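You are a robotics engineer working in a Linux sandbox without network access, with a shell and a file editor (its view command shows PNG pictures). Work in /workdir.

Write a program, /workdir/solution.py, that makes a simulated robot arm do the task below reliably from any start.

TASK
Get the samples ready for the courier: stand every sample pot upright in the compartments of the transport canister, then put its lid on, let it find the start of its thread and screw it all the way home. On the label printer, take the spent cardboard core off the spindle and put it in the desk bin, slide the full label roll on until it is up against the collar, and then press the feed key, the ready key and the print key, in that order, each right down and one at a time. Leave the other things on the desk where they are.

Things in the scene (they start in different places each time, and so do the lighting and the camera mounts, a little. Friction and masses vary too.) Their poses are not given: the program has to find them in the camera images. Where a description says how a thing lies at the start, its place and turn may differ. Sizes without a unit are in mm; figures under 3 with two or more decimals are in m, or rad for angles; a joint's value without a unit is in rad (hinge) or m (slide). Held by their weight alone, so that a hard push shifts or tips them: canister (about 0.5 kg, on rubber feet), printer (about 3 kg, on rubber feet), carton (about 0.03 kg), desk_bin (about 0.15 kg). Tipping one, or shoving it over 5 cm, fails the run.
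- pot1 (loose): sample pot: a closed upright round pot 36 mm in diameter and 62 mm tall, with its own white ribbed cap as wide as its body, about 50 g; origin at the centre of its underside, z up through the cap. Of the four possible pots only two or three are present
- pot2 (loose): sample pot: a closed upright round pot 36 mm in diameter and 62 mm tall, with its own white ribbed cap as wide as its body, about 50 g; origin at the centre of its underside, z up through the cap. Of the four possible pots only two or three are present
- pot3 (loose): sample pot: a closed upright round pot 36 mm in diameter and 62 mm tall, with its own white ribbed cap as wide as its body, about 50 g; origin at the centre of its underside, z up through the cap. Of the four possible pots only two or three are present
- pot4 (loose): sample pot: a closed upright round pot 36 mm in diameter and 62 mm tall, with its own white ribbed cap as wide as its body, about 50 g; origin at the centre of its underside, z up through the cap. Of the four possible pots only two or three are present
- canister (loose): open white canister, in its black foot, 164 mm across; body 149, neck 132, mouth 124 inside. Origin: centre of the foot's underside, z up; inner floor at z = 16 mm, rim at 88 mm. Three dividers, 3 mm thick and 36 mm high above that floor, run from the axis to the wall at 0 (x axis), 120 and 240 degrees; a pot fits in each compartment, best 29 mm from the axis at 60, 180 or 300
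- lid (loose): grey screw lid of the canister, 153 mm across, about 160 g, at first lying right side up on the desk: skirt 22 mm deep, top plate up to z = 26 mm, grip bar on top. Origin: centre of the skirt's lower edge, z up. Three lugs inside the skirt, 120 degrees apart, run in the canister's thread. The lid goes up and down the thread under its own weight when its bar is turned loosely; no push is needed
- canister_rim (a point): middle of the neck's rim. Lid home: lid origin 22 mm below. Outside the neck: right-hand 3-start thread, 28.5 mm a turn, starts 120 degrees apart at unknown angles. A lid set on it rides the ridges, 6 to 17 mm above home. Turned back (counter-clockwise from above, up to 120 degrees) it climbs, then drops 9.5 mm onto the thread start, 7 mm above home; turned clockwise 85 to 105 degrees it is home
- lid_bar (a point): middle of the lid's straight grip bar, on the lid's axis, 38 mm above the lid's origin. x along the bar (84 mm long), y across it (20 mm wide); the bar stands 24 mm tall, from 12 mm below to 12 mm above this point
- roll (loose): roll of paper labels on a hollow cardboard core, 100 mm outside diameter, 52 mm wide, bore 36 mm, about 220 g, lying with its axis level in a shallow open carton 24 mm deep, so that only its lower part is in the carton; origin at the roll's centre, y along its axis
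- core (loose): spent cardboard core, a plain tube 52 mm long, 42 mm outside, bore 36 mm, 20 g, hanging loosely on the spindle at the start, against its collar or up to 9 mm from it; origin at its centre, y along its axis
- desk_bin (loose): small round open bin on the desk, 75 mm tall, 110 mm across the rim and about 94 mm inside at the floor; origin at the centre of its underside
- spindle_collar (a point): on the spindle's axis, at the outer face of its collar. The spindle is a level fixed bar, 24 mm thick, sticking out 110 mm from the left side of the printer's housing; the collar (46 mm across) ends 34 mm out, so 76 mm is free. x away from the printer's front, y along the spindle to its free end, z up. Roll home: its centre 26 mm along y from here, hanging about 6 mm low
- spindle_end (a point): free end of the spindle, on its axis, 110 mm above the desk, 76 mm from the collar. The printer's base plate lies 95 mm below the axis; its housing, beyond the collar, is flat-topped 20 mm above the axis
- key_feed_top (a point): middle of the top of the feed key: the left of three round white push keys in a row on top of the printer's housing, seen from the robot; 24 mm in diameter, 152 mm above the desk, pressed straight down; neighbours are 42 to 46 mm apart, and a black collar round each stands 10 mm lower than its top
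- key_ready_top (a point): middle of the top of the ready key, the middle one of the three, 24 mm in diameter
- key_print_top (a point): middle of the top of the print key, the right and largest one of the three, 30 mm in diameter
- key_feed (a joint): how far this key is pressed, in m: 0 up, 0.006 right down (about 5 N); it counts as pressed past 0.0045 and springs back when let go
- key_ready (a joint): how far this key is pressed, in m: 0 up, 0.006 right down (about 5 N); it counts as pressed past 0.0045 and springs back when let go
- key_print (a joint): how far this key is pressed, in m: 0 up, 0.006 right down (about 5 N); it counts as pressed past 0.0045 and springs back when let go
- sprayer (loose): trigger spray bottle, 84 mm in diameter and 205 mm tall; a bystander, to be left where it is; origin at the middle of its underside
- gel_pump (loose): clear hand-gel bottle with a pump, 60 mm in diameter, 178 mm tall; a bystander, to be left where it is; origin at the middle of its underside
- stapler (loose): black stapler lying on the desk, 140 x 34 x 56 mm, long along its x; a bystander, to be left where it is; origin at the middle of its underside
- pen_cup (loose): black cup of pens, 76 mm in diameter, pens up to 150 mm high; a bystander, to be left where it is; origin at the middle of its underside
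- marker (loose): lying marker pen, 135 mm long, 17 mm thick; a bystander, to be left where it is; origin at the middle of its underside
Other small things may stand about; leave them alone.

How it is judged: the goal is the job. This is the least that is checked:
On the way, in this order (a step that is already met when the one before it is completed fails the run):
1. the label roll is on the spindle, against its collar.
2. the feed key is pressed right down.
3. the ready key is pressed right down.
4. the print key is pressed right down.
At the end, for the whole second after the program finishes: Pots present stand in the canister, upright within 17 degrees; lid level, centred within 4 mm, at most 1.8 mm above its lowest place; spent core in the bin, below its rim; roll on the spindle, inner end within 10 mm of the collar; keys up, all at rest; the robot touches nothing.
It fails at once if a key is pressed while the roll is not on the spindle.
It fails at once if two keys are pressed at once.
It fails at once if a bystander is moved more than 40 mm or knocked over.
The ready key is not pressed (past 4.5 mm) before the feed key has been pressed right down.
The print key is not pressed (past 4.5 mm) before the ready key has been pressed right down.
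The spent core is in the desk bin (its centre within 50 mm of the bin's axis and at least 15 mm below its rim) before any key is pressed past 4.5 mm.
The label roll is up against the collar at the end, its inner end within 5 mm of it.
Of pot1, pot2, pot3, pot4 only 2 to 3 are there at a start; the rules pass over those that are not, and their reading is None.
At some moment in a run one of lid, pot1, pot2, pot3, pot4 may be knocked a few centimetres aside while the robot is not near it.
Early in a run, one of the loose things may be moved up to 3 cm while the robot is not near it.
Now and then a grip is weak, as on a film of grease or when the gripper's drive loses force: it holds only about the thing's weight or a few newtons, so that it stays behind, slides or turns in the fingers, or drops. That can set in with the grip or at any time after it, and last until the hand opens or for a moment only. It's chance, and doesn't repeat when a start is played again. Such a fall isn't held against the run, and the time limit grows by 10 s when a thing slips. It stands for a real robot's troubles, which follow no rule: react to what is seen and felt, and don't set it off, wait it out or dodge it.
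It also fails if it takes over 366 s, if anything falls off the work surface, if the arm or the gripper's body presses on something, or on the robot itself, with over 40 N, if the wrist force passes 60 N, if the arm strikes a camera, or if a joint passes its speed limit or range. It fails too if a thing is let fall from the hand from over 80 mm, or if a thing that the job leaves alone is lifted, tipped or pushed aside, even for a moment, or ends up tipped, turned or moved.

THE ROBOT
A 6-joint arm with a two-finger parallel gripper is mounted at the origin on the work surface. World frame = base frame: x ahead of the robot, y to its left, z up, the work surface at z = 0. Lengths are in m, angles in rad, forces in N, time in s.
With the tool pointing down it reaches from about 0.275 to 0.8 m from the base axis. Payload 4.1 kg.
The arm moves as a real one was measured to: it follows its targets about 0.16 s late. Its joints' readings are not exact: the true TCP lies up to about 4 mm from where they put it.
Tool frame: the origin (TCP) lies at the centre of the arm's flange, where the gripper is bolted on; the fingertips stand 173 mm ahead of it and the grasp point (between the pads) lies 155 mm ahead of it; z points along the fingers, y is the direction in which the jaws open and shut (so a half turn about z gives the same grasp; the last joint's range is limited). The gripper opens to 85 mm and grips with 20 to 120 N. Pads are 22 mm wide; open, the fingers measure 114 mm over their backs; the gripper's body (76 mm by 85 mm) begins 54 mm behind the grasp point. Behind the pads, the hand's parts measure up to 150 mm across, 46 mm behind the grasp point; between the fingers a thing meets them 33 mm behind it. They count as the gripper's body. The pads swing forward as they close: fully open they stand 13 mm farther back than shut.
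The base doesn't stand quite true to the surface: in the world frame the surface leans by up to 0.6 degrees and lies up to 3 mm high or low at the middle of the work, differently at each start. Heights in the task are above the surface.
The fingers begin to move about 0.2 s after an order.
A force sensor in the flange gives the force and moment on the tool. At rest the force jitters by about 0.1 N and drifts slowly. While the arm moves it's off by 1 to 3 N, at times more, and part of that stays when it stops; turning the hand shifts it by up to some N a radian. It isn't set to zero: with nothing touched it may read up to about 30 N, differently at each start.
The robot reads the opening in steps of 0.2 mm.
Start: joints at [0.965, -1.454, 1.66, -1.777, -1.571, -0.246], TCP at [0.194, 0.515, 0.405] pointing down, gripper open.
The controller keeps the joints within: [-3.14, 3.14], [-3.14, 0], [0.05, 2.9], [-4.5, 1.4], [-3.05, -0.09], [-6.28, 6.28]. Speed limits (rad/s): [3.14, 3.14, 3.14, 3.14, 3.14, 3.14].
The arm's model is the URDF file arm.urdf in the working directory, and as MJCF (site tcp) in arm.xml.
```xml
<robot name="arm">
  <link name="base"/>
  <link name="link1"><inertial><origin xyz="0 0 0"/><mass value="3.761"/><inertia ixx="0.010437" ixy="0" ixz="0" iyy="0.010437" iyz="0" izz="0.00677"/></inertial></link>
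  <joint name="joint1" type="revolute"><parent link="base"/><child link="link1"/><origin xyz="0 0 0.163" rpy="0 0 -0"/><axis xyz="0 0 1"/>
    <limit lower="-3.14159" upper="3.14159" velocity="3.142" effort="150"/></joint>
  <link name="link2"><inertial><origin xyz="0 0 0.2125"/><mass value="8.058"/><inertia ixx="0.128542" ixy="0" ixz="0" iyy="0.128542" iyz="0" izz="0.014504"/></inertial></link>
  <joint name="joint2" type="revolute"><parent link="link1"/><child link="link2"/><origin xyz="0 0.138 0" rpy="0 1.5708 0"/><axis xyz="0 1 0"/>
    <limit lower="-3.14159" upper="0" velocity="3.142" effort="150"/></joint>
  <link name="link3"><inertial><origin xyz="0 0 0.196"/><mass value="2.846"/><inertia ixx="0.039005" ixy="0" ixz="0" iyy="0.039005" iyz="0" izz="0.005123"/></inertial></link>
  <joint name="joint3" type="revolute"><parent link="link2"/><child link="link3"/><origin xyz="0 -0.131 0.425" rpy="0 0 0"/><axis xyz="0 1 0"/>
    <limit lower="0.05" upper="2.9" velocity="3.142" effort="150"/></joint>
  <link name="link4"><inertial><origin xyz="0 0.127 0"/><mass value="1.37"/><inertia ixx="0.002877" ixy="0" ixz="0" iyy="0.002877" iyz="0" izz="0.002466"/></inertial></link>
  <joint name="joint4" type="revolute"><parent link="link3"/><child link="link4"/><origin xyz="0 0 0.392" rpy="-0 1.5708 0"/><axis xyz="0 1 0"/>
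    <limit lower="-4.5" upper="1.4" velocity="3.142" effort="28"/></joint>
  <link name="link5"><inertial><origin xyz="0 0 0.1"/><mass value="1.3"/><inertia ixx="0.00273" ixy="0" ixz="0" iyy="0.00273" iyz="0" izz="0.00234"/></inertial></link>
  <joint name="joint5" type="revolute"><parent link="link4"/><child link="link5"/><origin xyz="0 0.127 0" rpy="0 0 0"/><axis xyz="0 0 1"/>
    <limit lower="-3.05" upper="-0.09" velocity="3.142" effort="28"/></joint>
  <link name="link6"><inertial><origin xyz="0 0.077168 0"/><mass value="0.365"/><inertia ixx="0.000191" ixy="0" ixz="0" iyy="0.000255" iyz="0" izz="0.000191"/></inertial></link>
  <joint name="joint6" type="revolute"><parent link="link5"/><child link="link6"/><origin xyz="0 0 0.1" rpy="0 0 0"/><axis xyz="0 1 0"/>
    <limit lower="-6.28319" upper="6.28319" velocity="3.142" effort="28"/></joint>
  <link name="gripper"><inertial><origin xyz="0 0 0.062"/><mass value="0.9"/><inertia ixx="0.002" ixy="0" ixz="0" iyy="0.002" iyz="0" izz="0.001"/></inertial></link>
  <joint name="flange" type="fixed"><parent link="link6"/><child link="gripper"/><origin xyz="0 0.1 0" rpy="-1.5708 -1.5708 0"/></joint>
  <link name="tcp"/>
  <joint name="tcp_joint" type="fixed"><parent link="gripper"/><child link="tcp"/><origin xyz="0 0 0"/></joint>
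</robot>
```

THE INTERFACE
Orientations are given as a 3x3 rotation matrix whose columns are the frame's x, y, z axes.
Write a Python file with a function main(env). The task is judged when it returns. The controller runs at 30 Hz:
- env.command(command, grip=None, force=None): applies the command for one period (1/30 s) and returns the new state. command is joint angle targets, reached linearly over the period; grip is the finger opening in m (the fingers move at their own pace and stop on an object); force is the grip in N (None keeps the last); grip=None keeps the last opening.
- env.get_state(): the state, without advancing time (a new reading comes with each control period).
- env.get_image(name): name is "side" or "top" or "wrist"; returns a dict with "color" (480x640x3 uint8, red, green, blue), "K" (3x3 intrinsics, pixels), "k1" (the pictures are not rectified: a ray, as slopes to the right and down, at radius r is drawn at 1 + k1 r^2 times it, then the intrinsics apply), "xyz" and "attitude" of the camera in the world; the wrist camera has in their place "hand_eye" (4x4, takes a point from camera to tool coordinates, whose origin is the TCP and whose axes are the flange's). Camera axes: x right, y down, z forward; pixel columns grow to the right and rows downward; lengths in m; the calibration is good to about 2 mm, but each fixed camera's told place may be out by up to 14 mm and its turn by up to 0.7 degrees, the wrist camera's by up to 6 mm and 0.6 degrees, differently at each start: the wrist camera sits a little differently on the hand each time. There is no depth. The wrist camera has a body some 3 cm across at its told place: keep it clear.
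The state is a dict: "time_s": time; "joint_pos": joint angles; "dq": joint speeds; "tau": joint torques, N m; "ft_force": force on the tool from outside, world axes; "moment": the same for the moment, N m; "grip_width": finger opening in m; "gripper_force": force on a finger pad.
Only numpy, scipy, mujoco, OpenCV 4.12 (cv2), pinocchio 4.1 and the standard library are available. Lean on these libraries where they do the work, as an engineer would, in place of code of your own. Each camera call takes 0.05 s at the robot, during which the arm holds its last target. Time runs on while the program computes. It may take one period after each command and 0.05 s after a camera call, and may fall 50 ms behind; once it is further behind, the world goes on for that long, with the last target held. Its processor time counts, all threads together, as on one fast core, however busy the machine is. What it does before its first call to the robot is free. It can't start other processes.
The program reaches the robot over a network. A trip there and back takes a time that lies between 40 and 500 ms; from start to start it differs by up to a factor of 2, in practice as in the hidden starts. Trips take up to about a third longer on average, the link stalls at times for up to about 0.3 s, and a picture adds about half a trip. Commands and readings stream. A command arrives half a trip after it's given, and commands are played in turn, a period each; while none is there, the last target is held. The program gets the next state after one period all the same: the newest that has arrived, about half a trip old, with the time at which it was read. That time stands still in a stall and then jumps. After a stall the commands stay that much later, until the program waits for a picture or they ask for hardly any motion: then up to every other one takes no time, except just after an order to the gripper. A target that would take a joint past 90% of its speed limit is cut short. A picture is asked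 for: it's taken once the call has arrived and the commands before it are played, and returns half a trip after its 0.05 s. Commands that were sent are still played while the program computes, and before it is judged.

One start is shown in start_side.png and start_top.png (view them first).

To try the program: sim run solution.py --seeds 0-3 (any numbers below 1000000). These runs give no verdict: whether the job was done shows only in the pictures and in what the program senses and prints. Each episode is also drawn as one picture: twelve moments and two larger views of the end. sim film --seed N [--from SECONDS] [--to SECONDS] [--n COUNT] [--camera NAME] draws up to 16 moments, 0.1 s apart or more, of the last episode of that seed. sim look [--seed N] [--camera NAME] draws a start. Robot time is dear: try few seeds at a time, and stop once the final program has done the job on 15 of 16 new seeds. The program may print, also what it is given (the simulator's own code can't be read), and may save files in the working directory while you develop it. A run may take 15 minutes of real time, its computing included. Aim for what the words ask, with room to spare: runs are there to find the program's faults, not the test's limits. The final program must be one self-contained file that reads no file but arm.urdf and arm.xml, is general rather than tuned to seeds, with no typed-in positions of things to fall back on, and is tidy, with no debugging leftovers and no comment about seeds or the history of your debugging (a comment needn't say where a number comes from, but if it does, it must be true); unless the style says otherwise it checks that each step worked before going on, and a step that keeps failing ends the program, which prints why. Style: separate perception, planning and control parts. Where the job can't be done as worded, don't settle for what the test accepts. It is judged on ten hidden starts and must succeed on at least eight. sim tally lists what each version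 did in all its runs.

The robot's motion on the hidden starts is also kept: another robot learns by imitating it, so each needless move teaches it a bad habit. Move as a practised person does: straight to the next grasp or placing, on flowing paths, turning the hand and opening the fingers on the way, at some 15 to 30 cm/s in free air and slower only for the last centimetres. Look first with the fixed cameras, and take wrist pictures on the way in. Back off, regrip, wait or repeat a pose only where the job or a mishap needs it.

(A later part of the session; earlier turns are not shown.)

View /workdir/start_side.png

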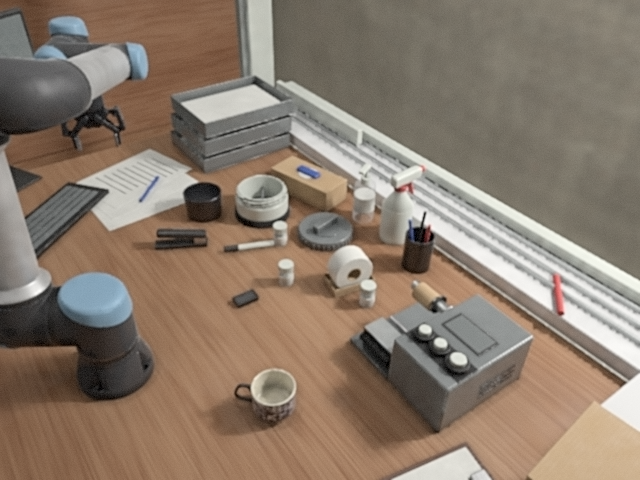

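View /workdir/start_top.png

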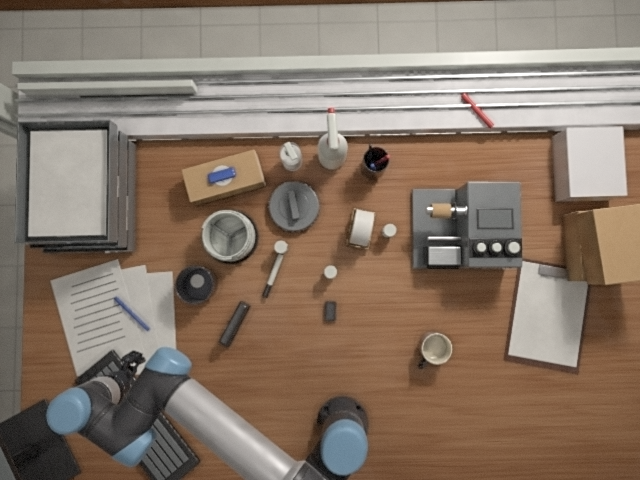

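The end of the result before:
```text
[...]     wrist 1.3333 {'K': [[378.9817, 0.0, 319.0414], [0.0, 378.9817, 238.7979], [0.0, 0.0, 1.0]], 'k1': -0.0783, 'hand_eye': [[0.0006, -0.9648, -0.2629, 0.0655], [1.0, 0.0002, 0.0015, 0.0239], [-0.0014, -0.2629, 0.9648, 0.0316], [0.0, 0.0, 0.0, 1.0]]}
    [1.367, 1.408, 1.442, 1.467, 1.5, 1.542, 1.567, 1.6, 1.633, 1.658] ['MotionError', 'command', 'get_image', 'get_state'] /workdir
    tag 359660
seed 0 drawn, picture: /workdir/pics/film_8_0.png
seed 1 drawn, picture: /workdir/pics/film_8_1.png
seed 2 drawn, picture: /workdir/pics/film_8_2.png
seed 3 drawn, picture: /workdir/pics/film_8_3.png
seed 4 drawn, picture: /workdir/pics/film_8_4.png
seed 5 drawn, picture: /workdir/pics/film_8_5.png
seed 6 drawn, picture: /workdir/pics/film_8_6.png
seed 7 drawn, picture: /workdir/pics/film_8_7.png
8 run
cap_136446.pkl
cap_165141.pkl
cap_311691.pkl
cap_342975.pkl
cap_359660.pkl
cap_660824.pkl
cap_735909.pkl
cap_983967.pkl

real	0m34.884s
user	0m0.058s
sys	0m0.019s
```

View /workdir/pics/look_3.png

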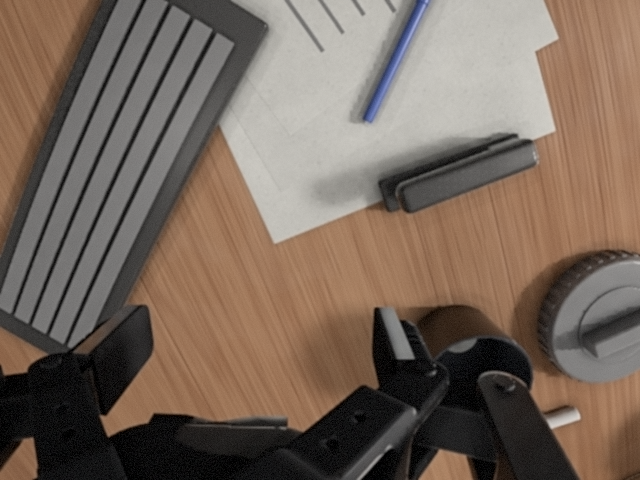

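```bash
cd /workdir; i=0; for t in 311691 735909 136446 165141 660824 983967 342975 359660; do mv data/cap_$t.pkl data/s$i.pkl; i=$((i+1)); done
cat > dev/mont.py <<'E'
import pickle,cv2,numpy as np
for cam,box in (('top',(130,90,560,380)),('side',(130,130,560,440))):
  for h in range(2):
    ims=[]
    for i in range(4*h,4*h+4):
        d=pickle.load(open(f'data/s{i}.pkl','rb'))
        im=d[cam]['color'][box[1]:box[3],box[0]:box[2],::-1]
        ims.append(cv2.resize(im,None,fx=2.2,fy=2.2,interpolation=cv2.INTER_CUBIC))
    cv2.imwrite(f'pics/m_{cam}{h}.png',np.vstack([np.hstack(ims[:2]),np.hstack(ims[2:])]))
E
python dev/mont.py
```

View /workdir/pics/m_top0.png

View /workdir/pics/m_top1.png

View /workdir/pics/m_side0.png

View /workdir/pics/m_side1.png

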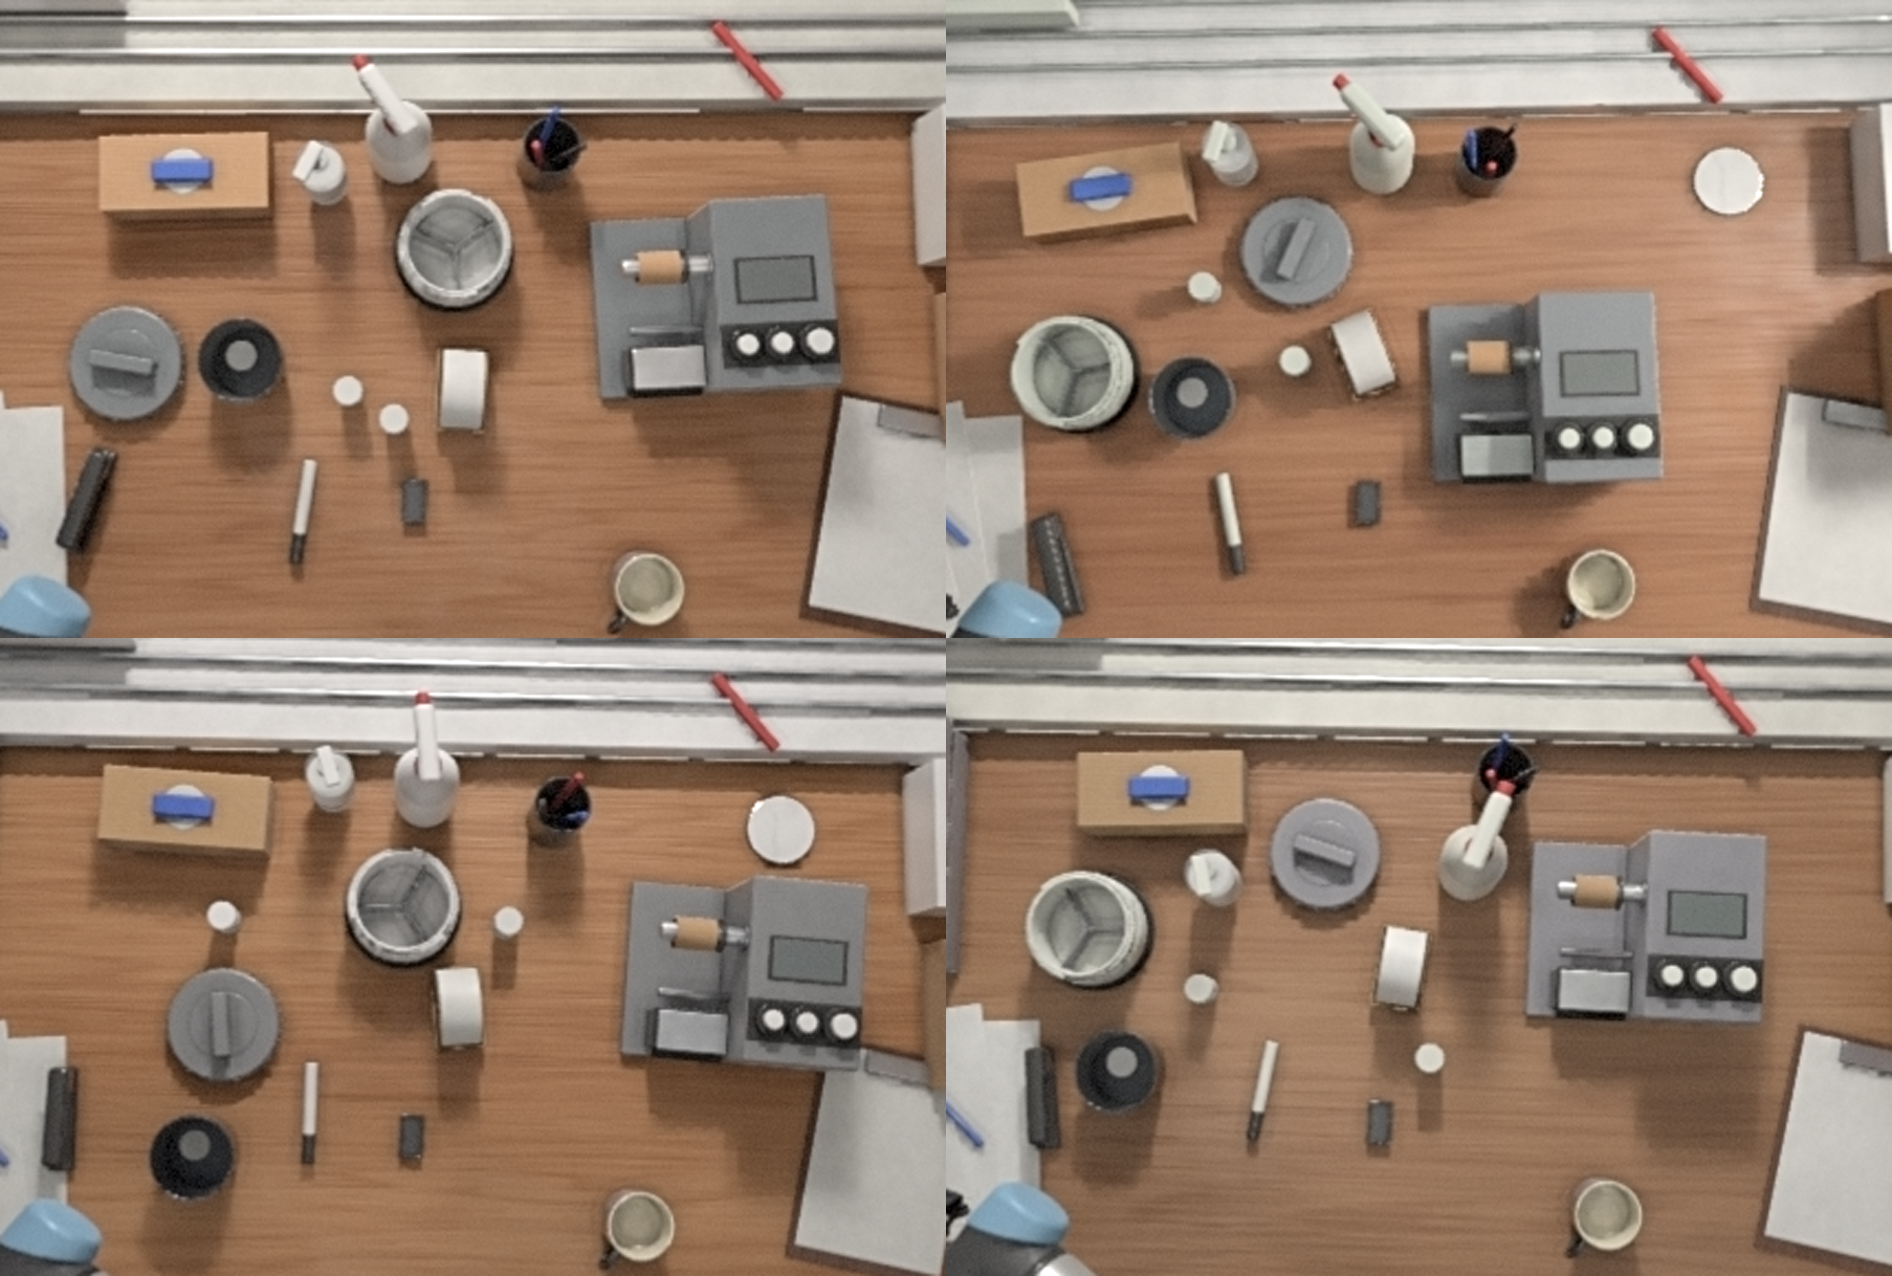

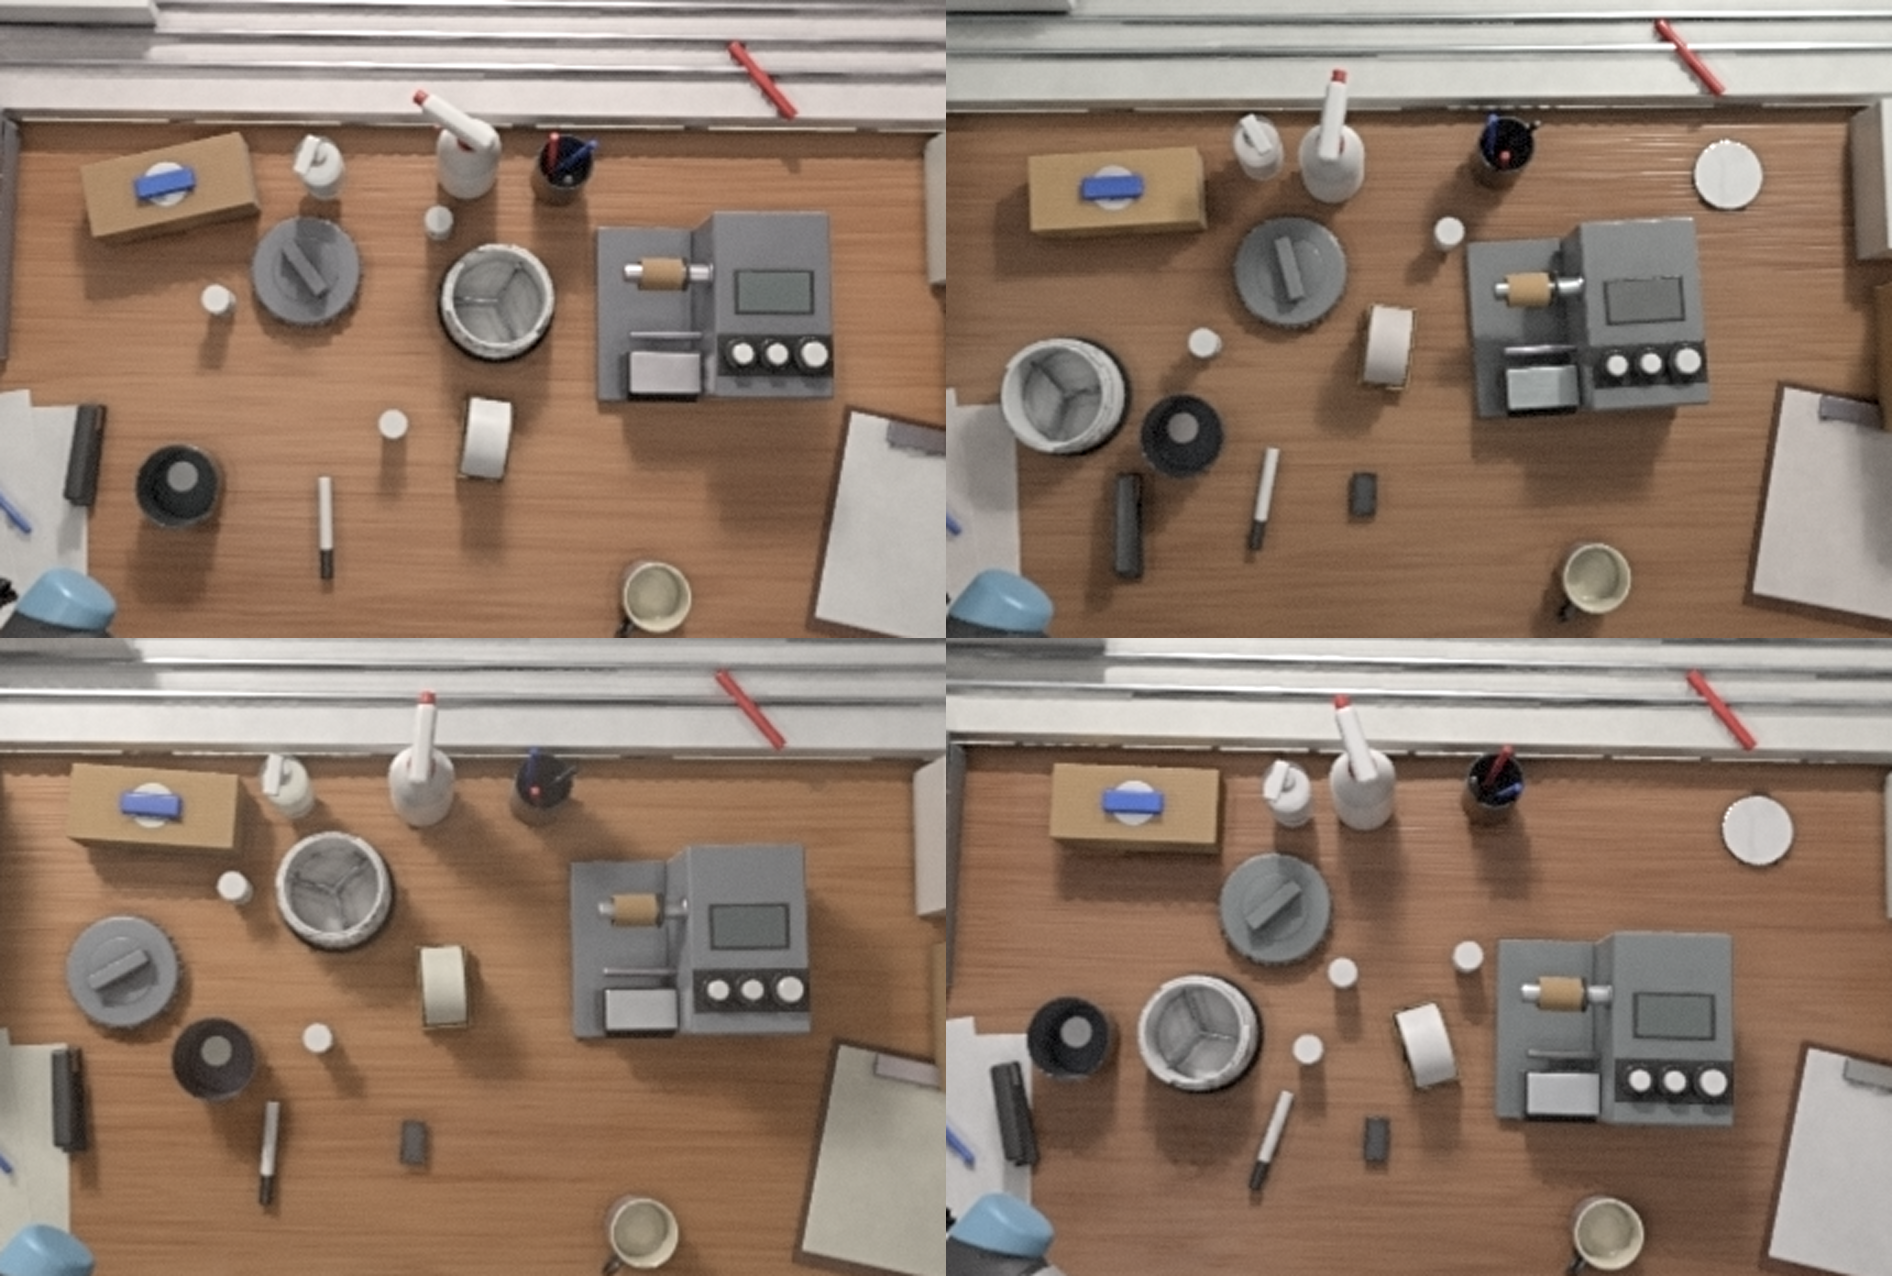

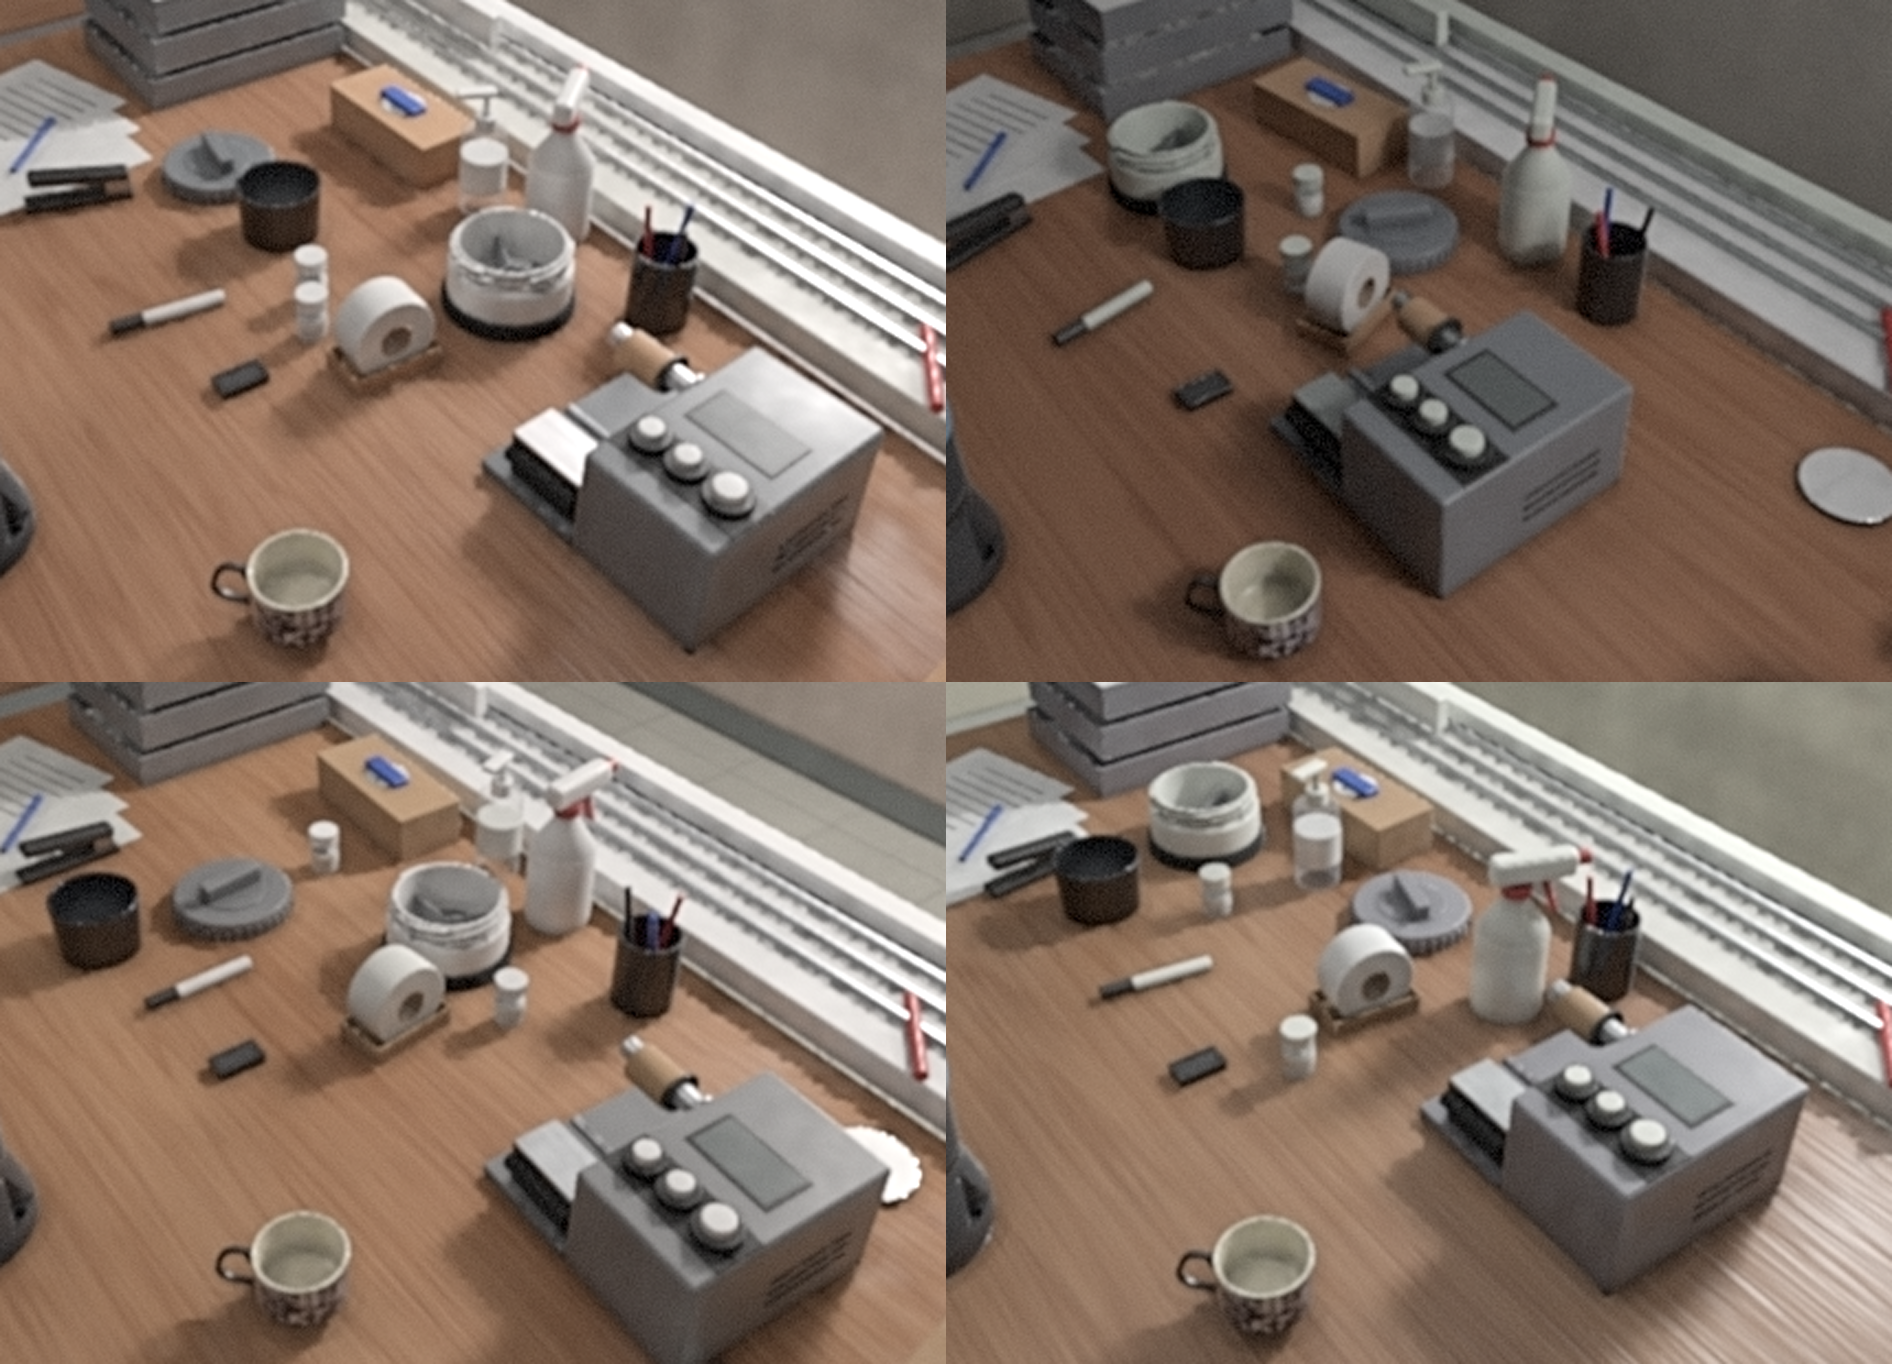

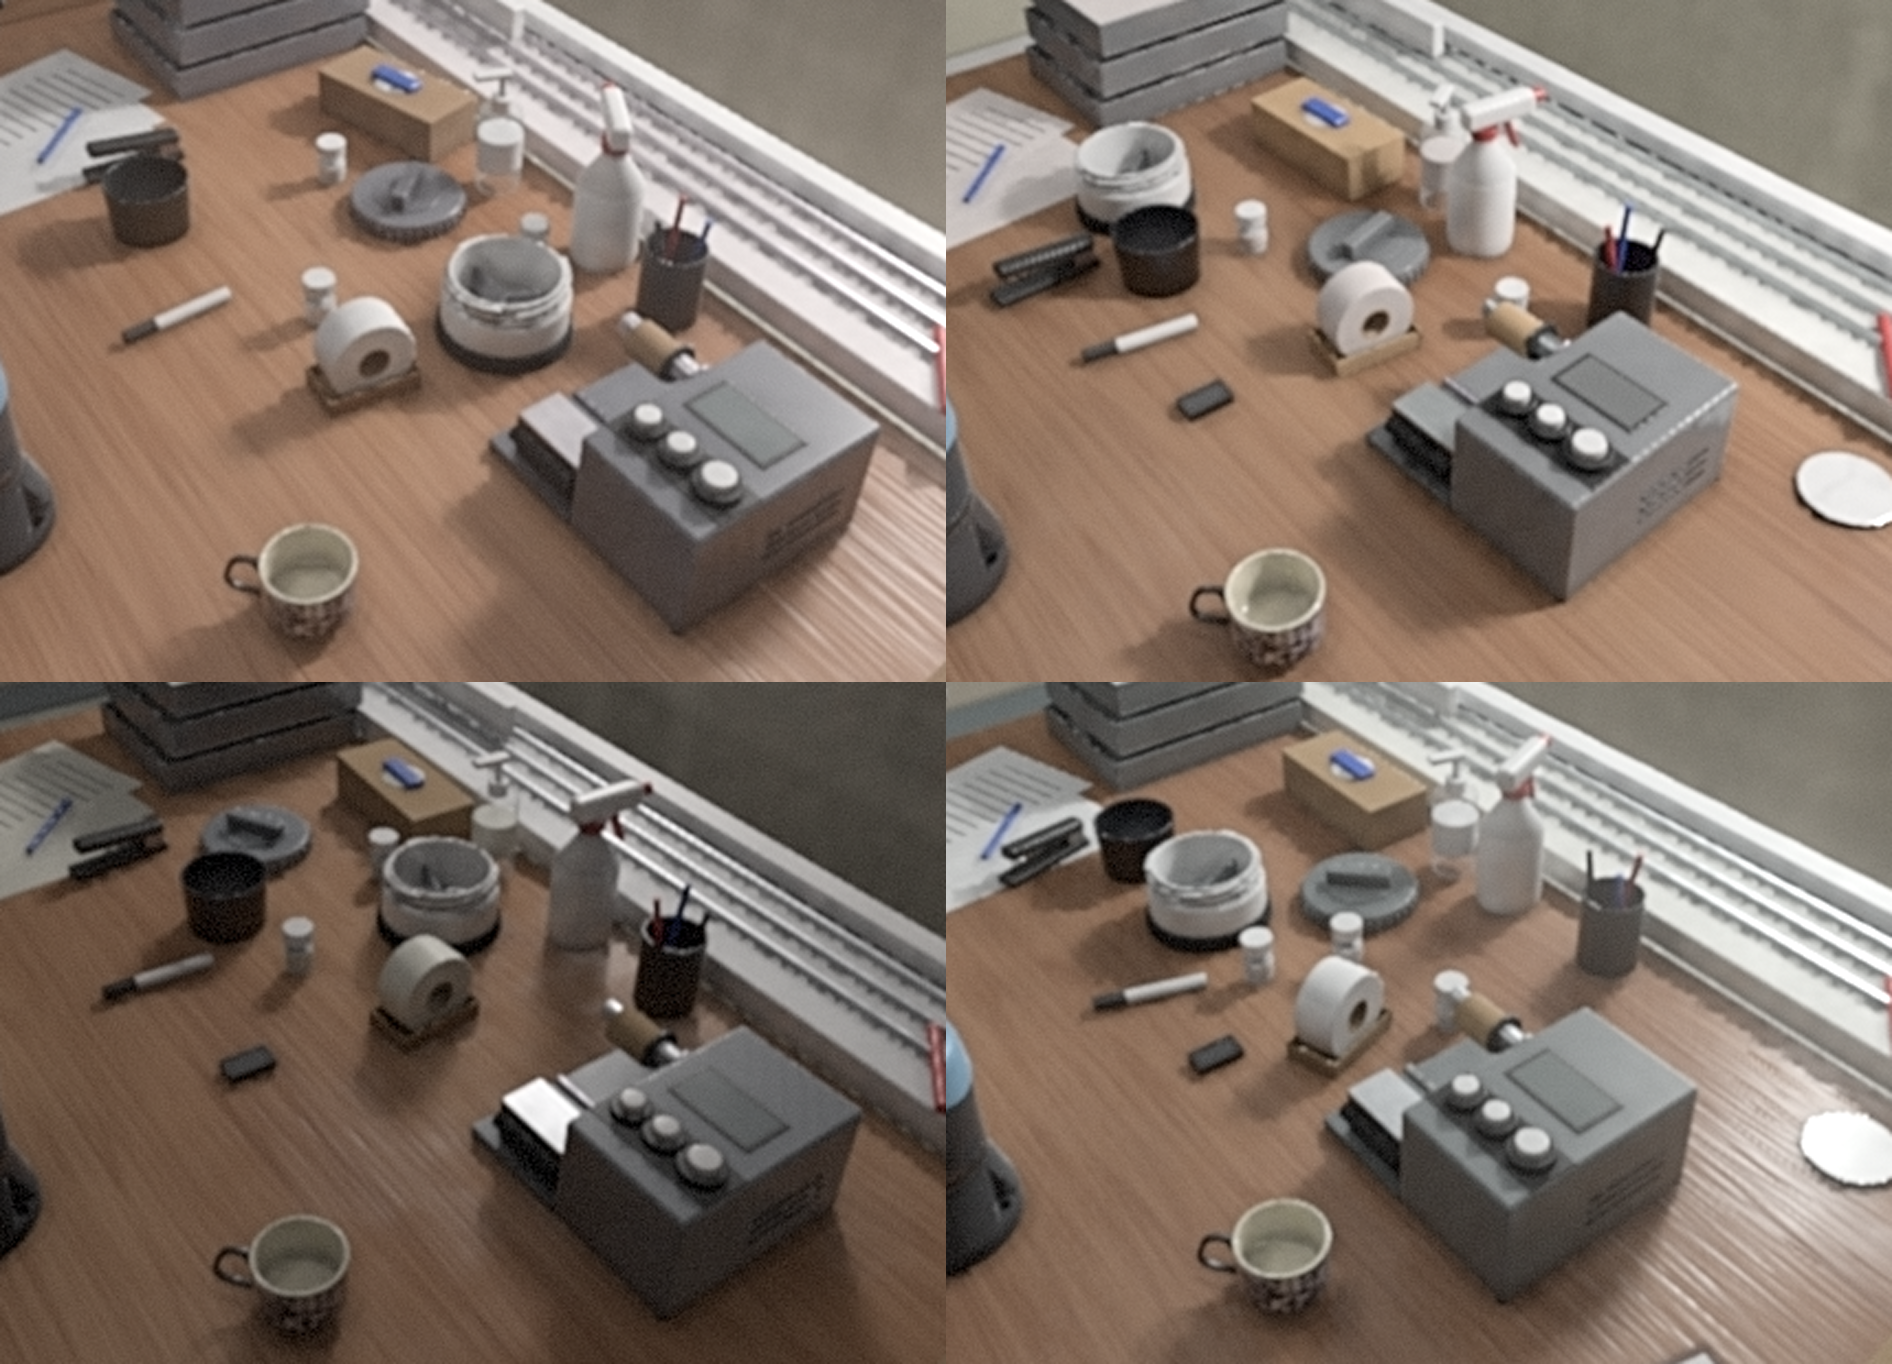

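```bash
cd /workdir; mkdir -p data/look; for s in $(seq 100 135); do p=$(sim look --seed $s --camera top | awk '{print $2}'); mv $p data/look/top_$s.png; done; ls data/look | wc -l
cat > dev/m2.py <<'E'
import cv2,numpy as np,pickle
ims=[cv2.imread(f'data/look/top_{s}.png')[100:390,130:560] for s in range(100,120)]
cv2.imwrite('pics/a.png',np.vstack([np.hstack(ims[i:i+4]) for i in range(0,20,4)]))
ims=[(255*(pickle.load(open(f'data/s{i}.pkl','rb'))['wrist']['color'][270:,:,::-1]/255.)**.5).astype('u1') for i in range(8)]
cv2.imwrite('pics/b.png',cv2.resize(np.vstack([np.hstack(ims[i:i+2]) for i in range(0,8,2)]),None,fx=1.5,fy=1.5))
E
python dev/m2.py
```

View /workdir/pics/a.png

View /workdir/pics/b.png

```text
36
```

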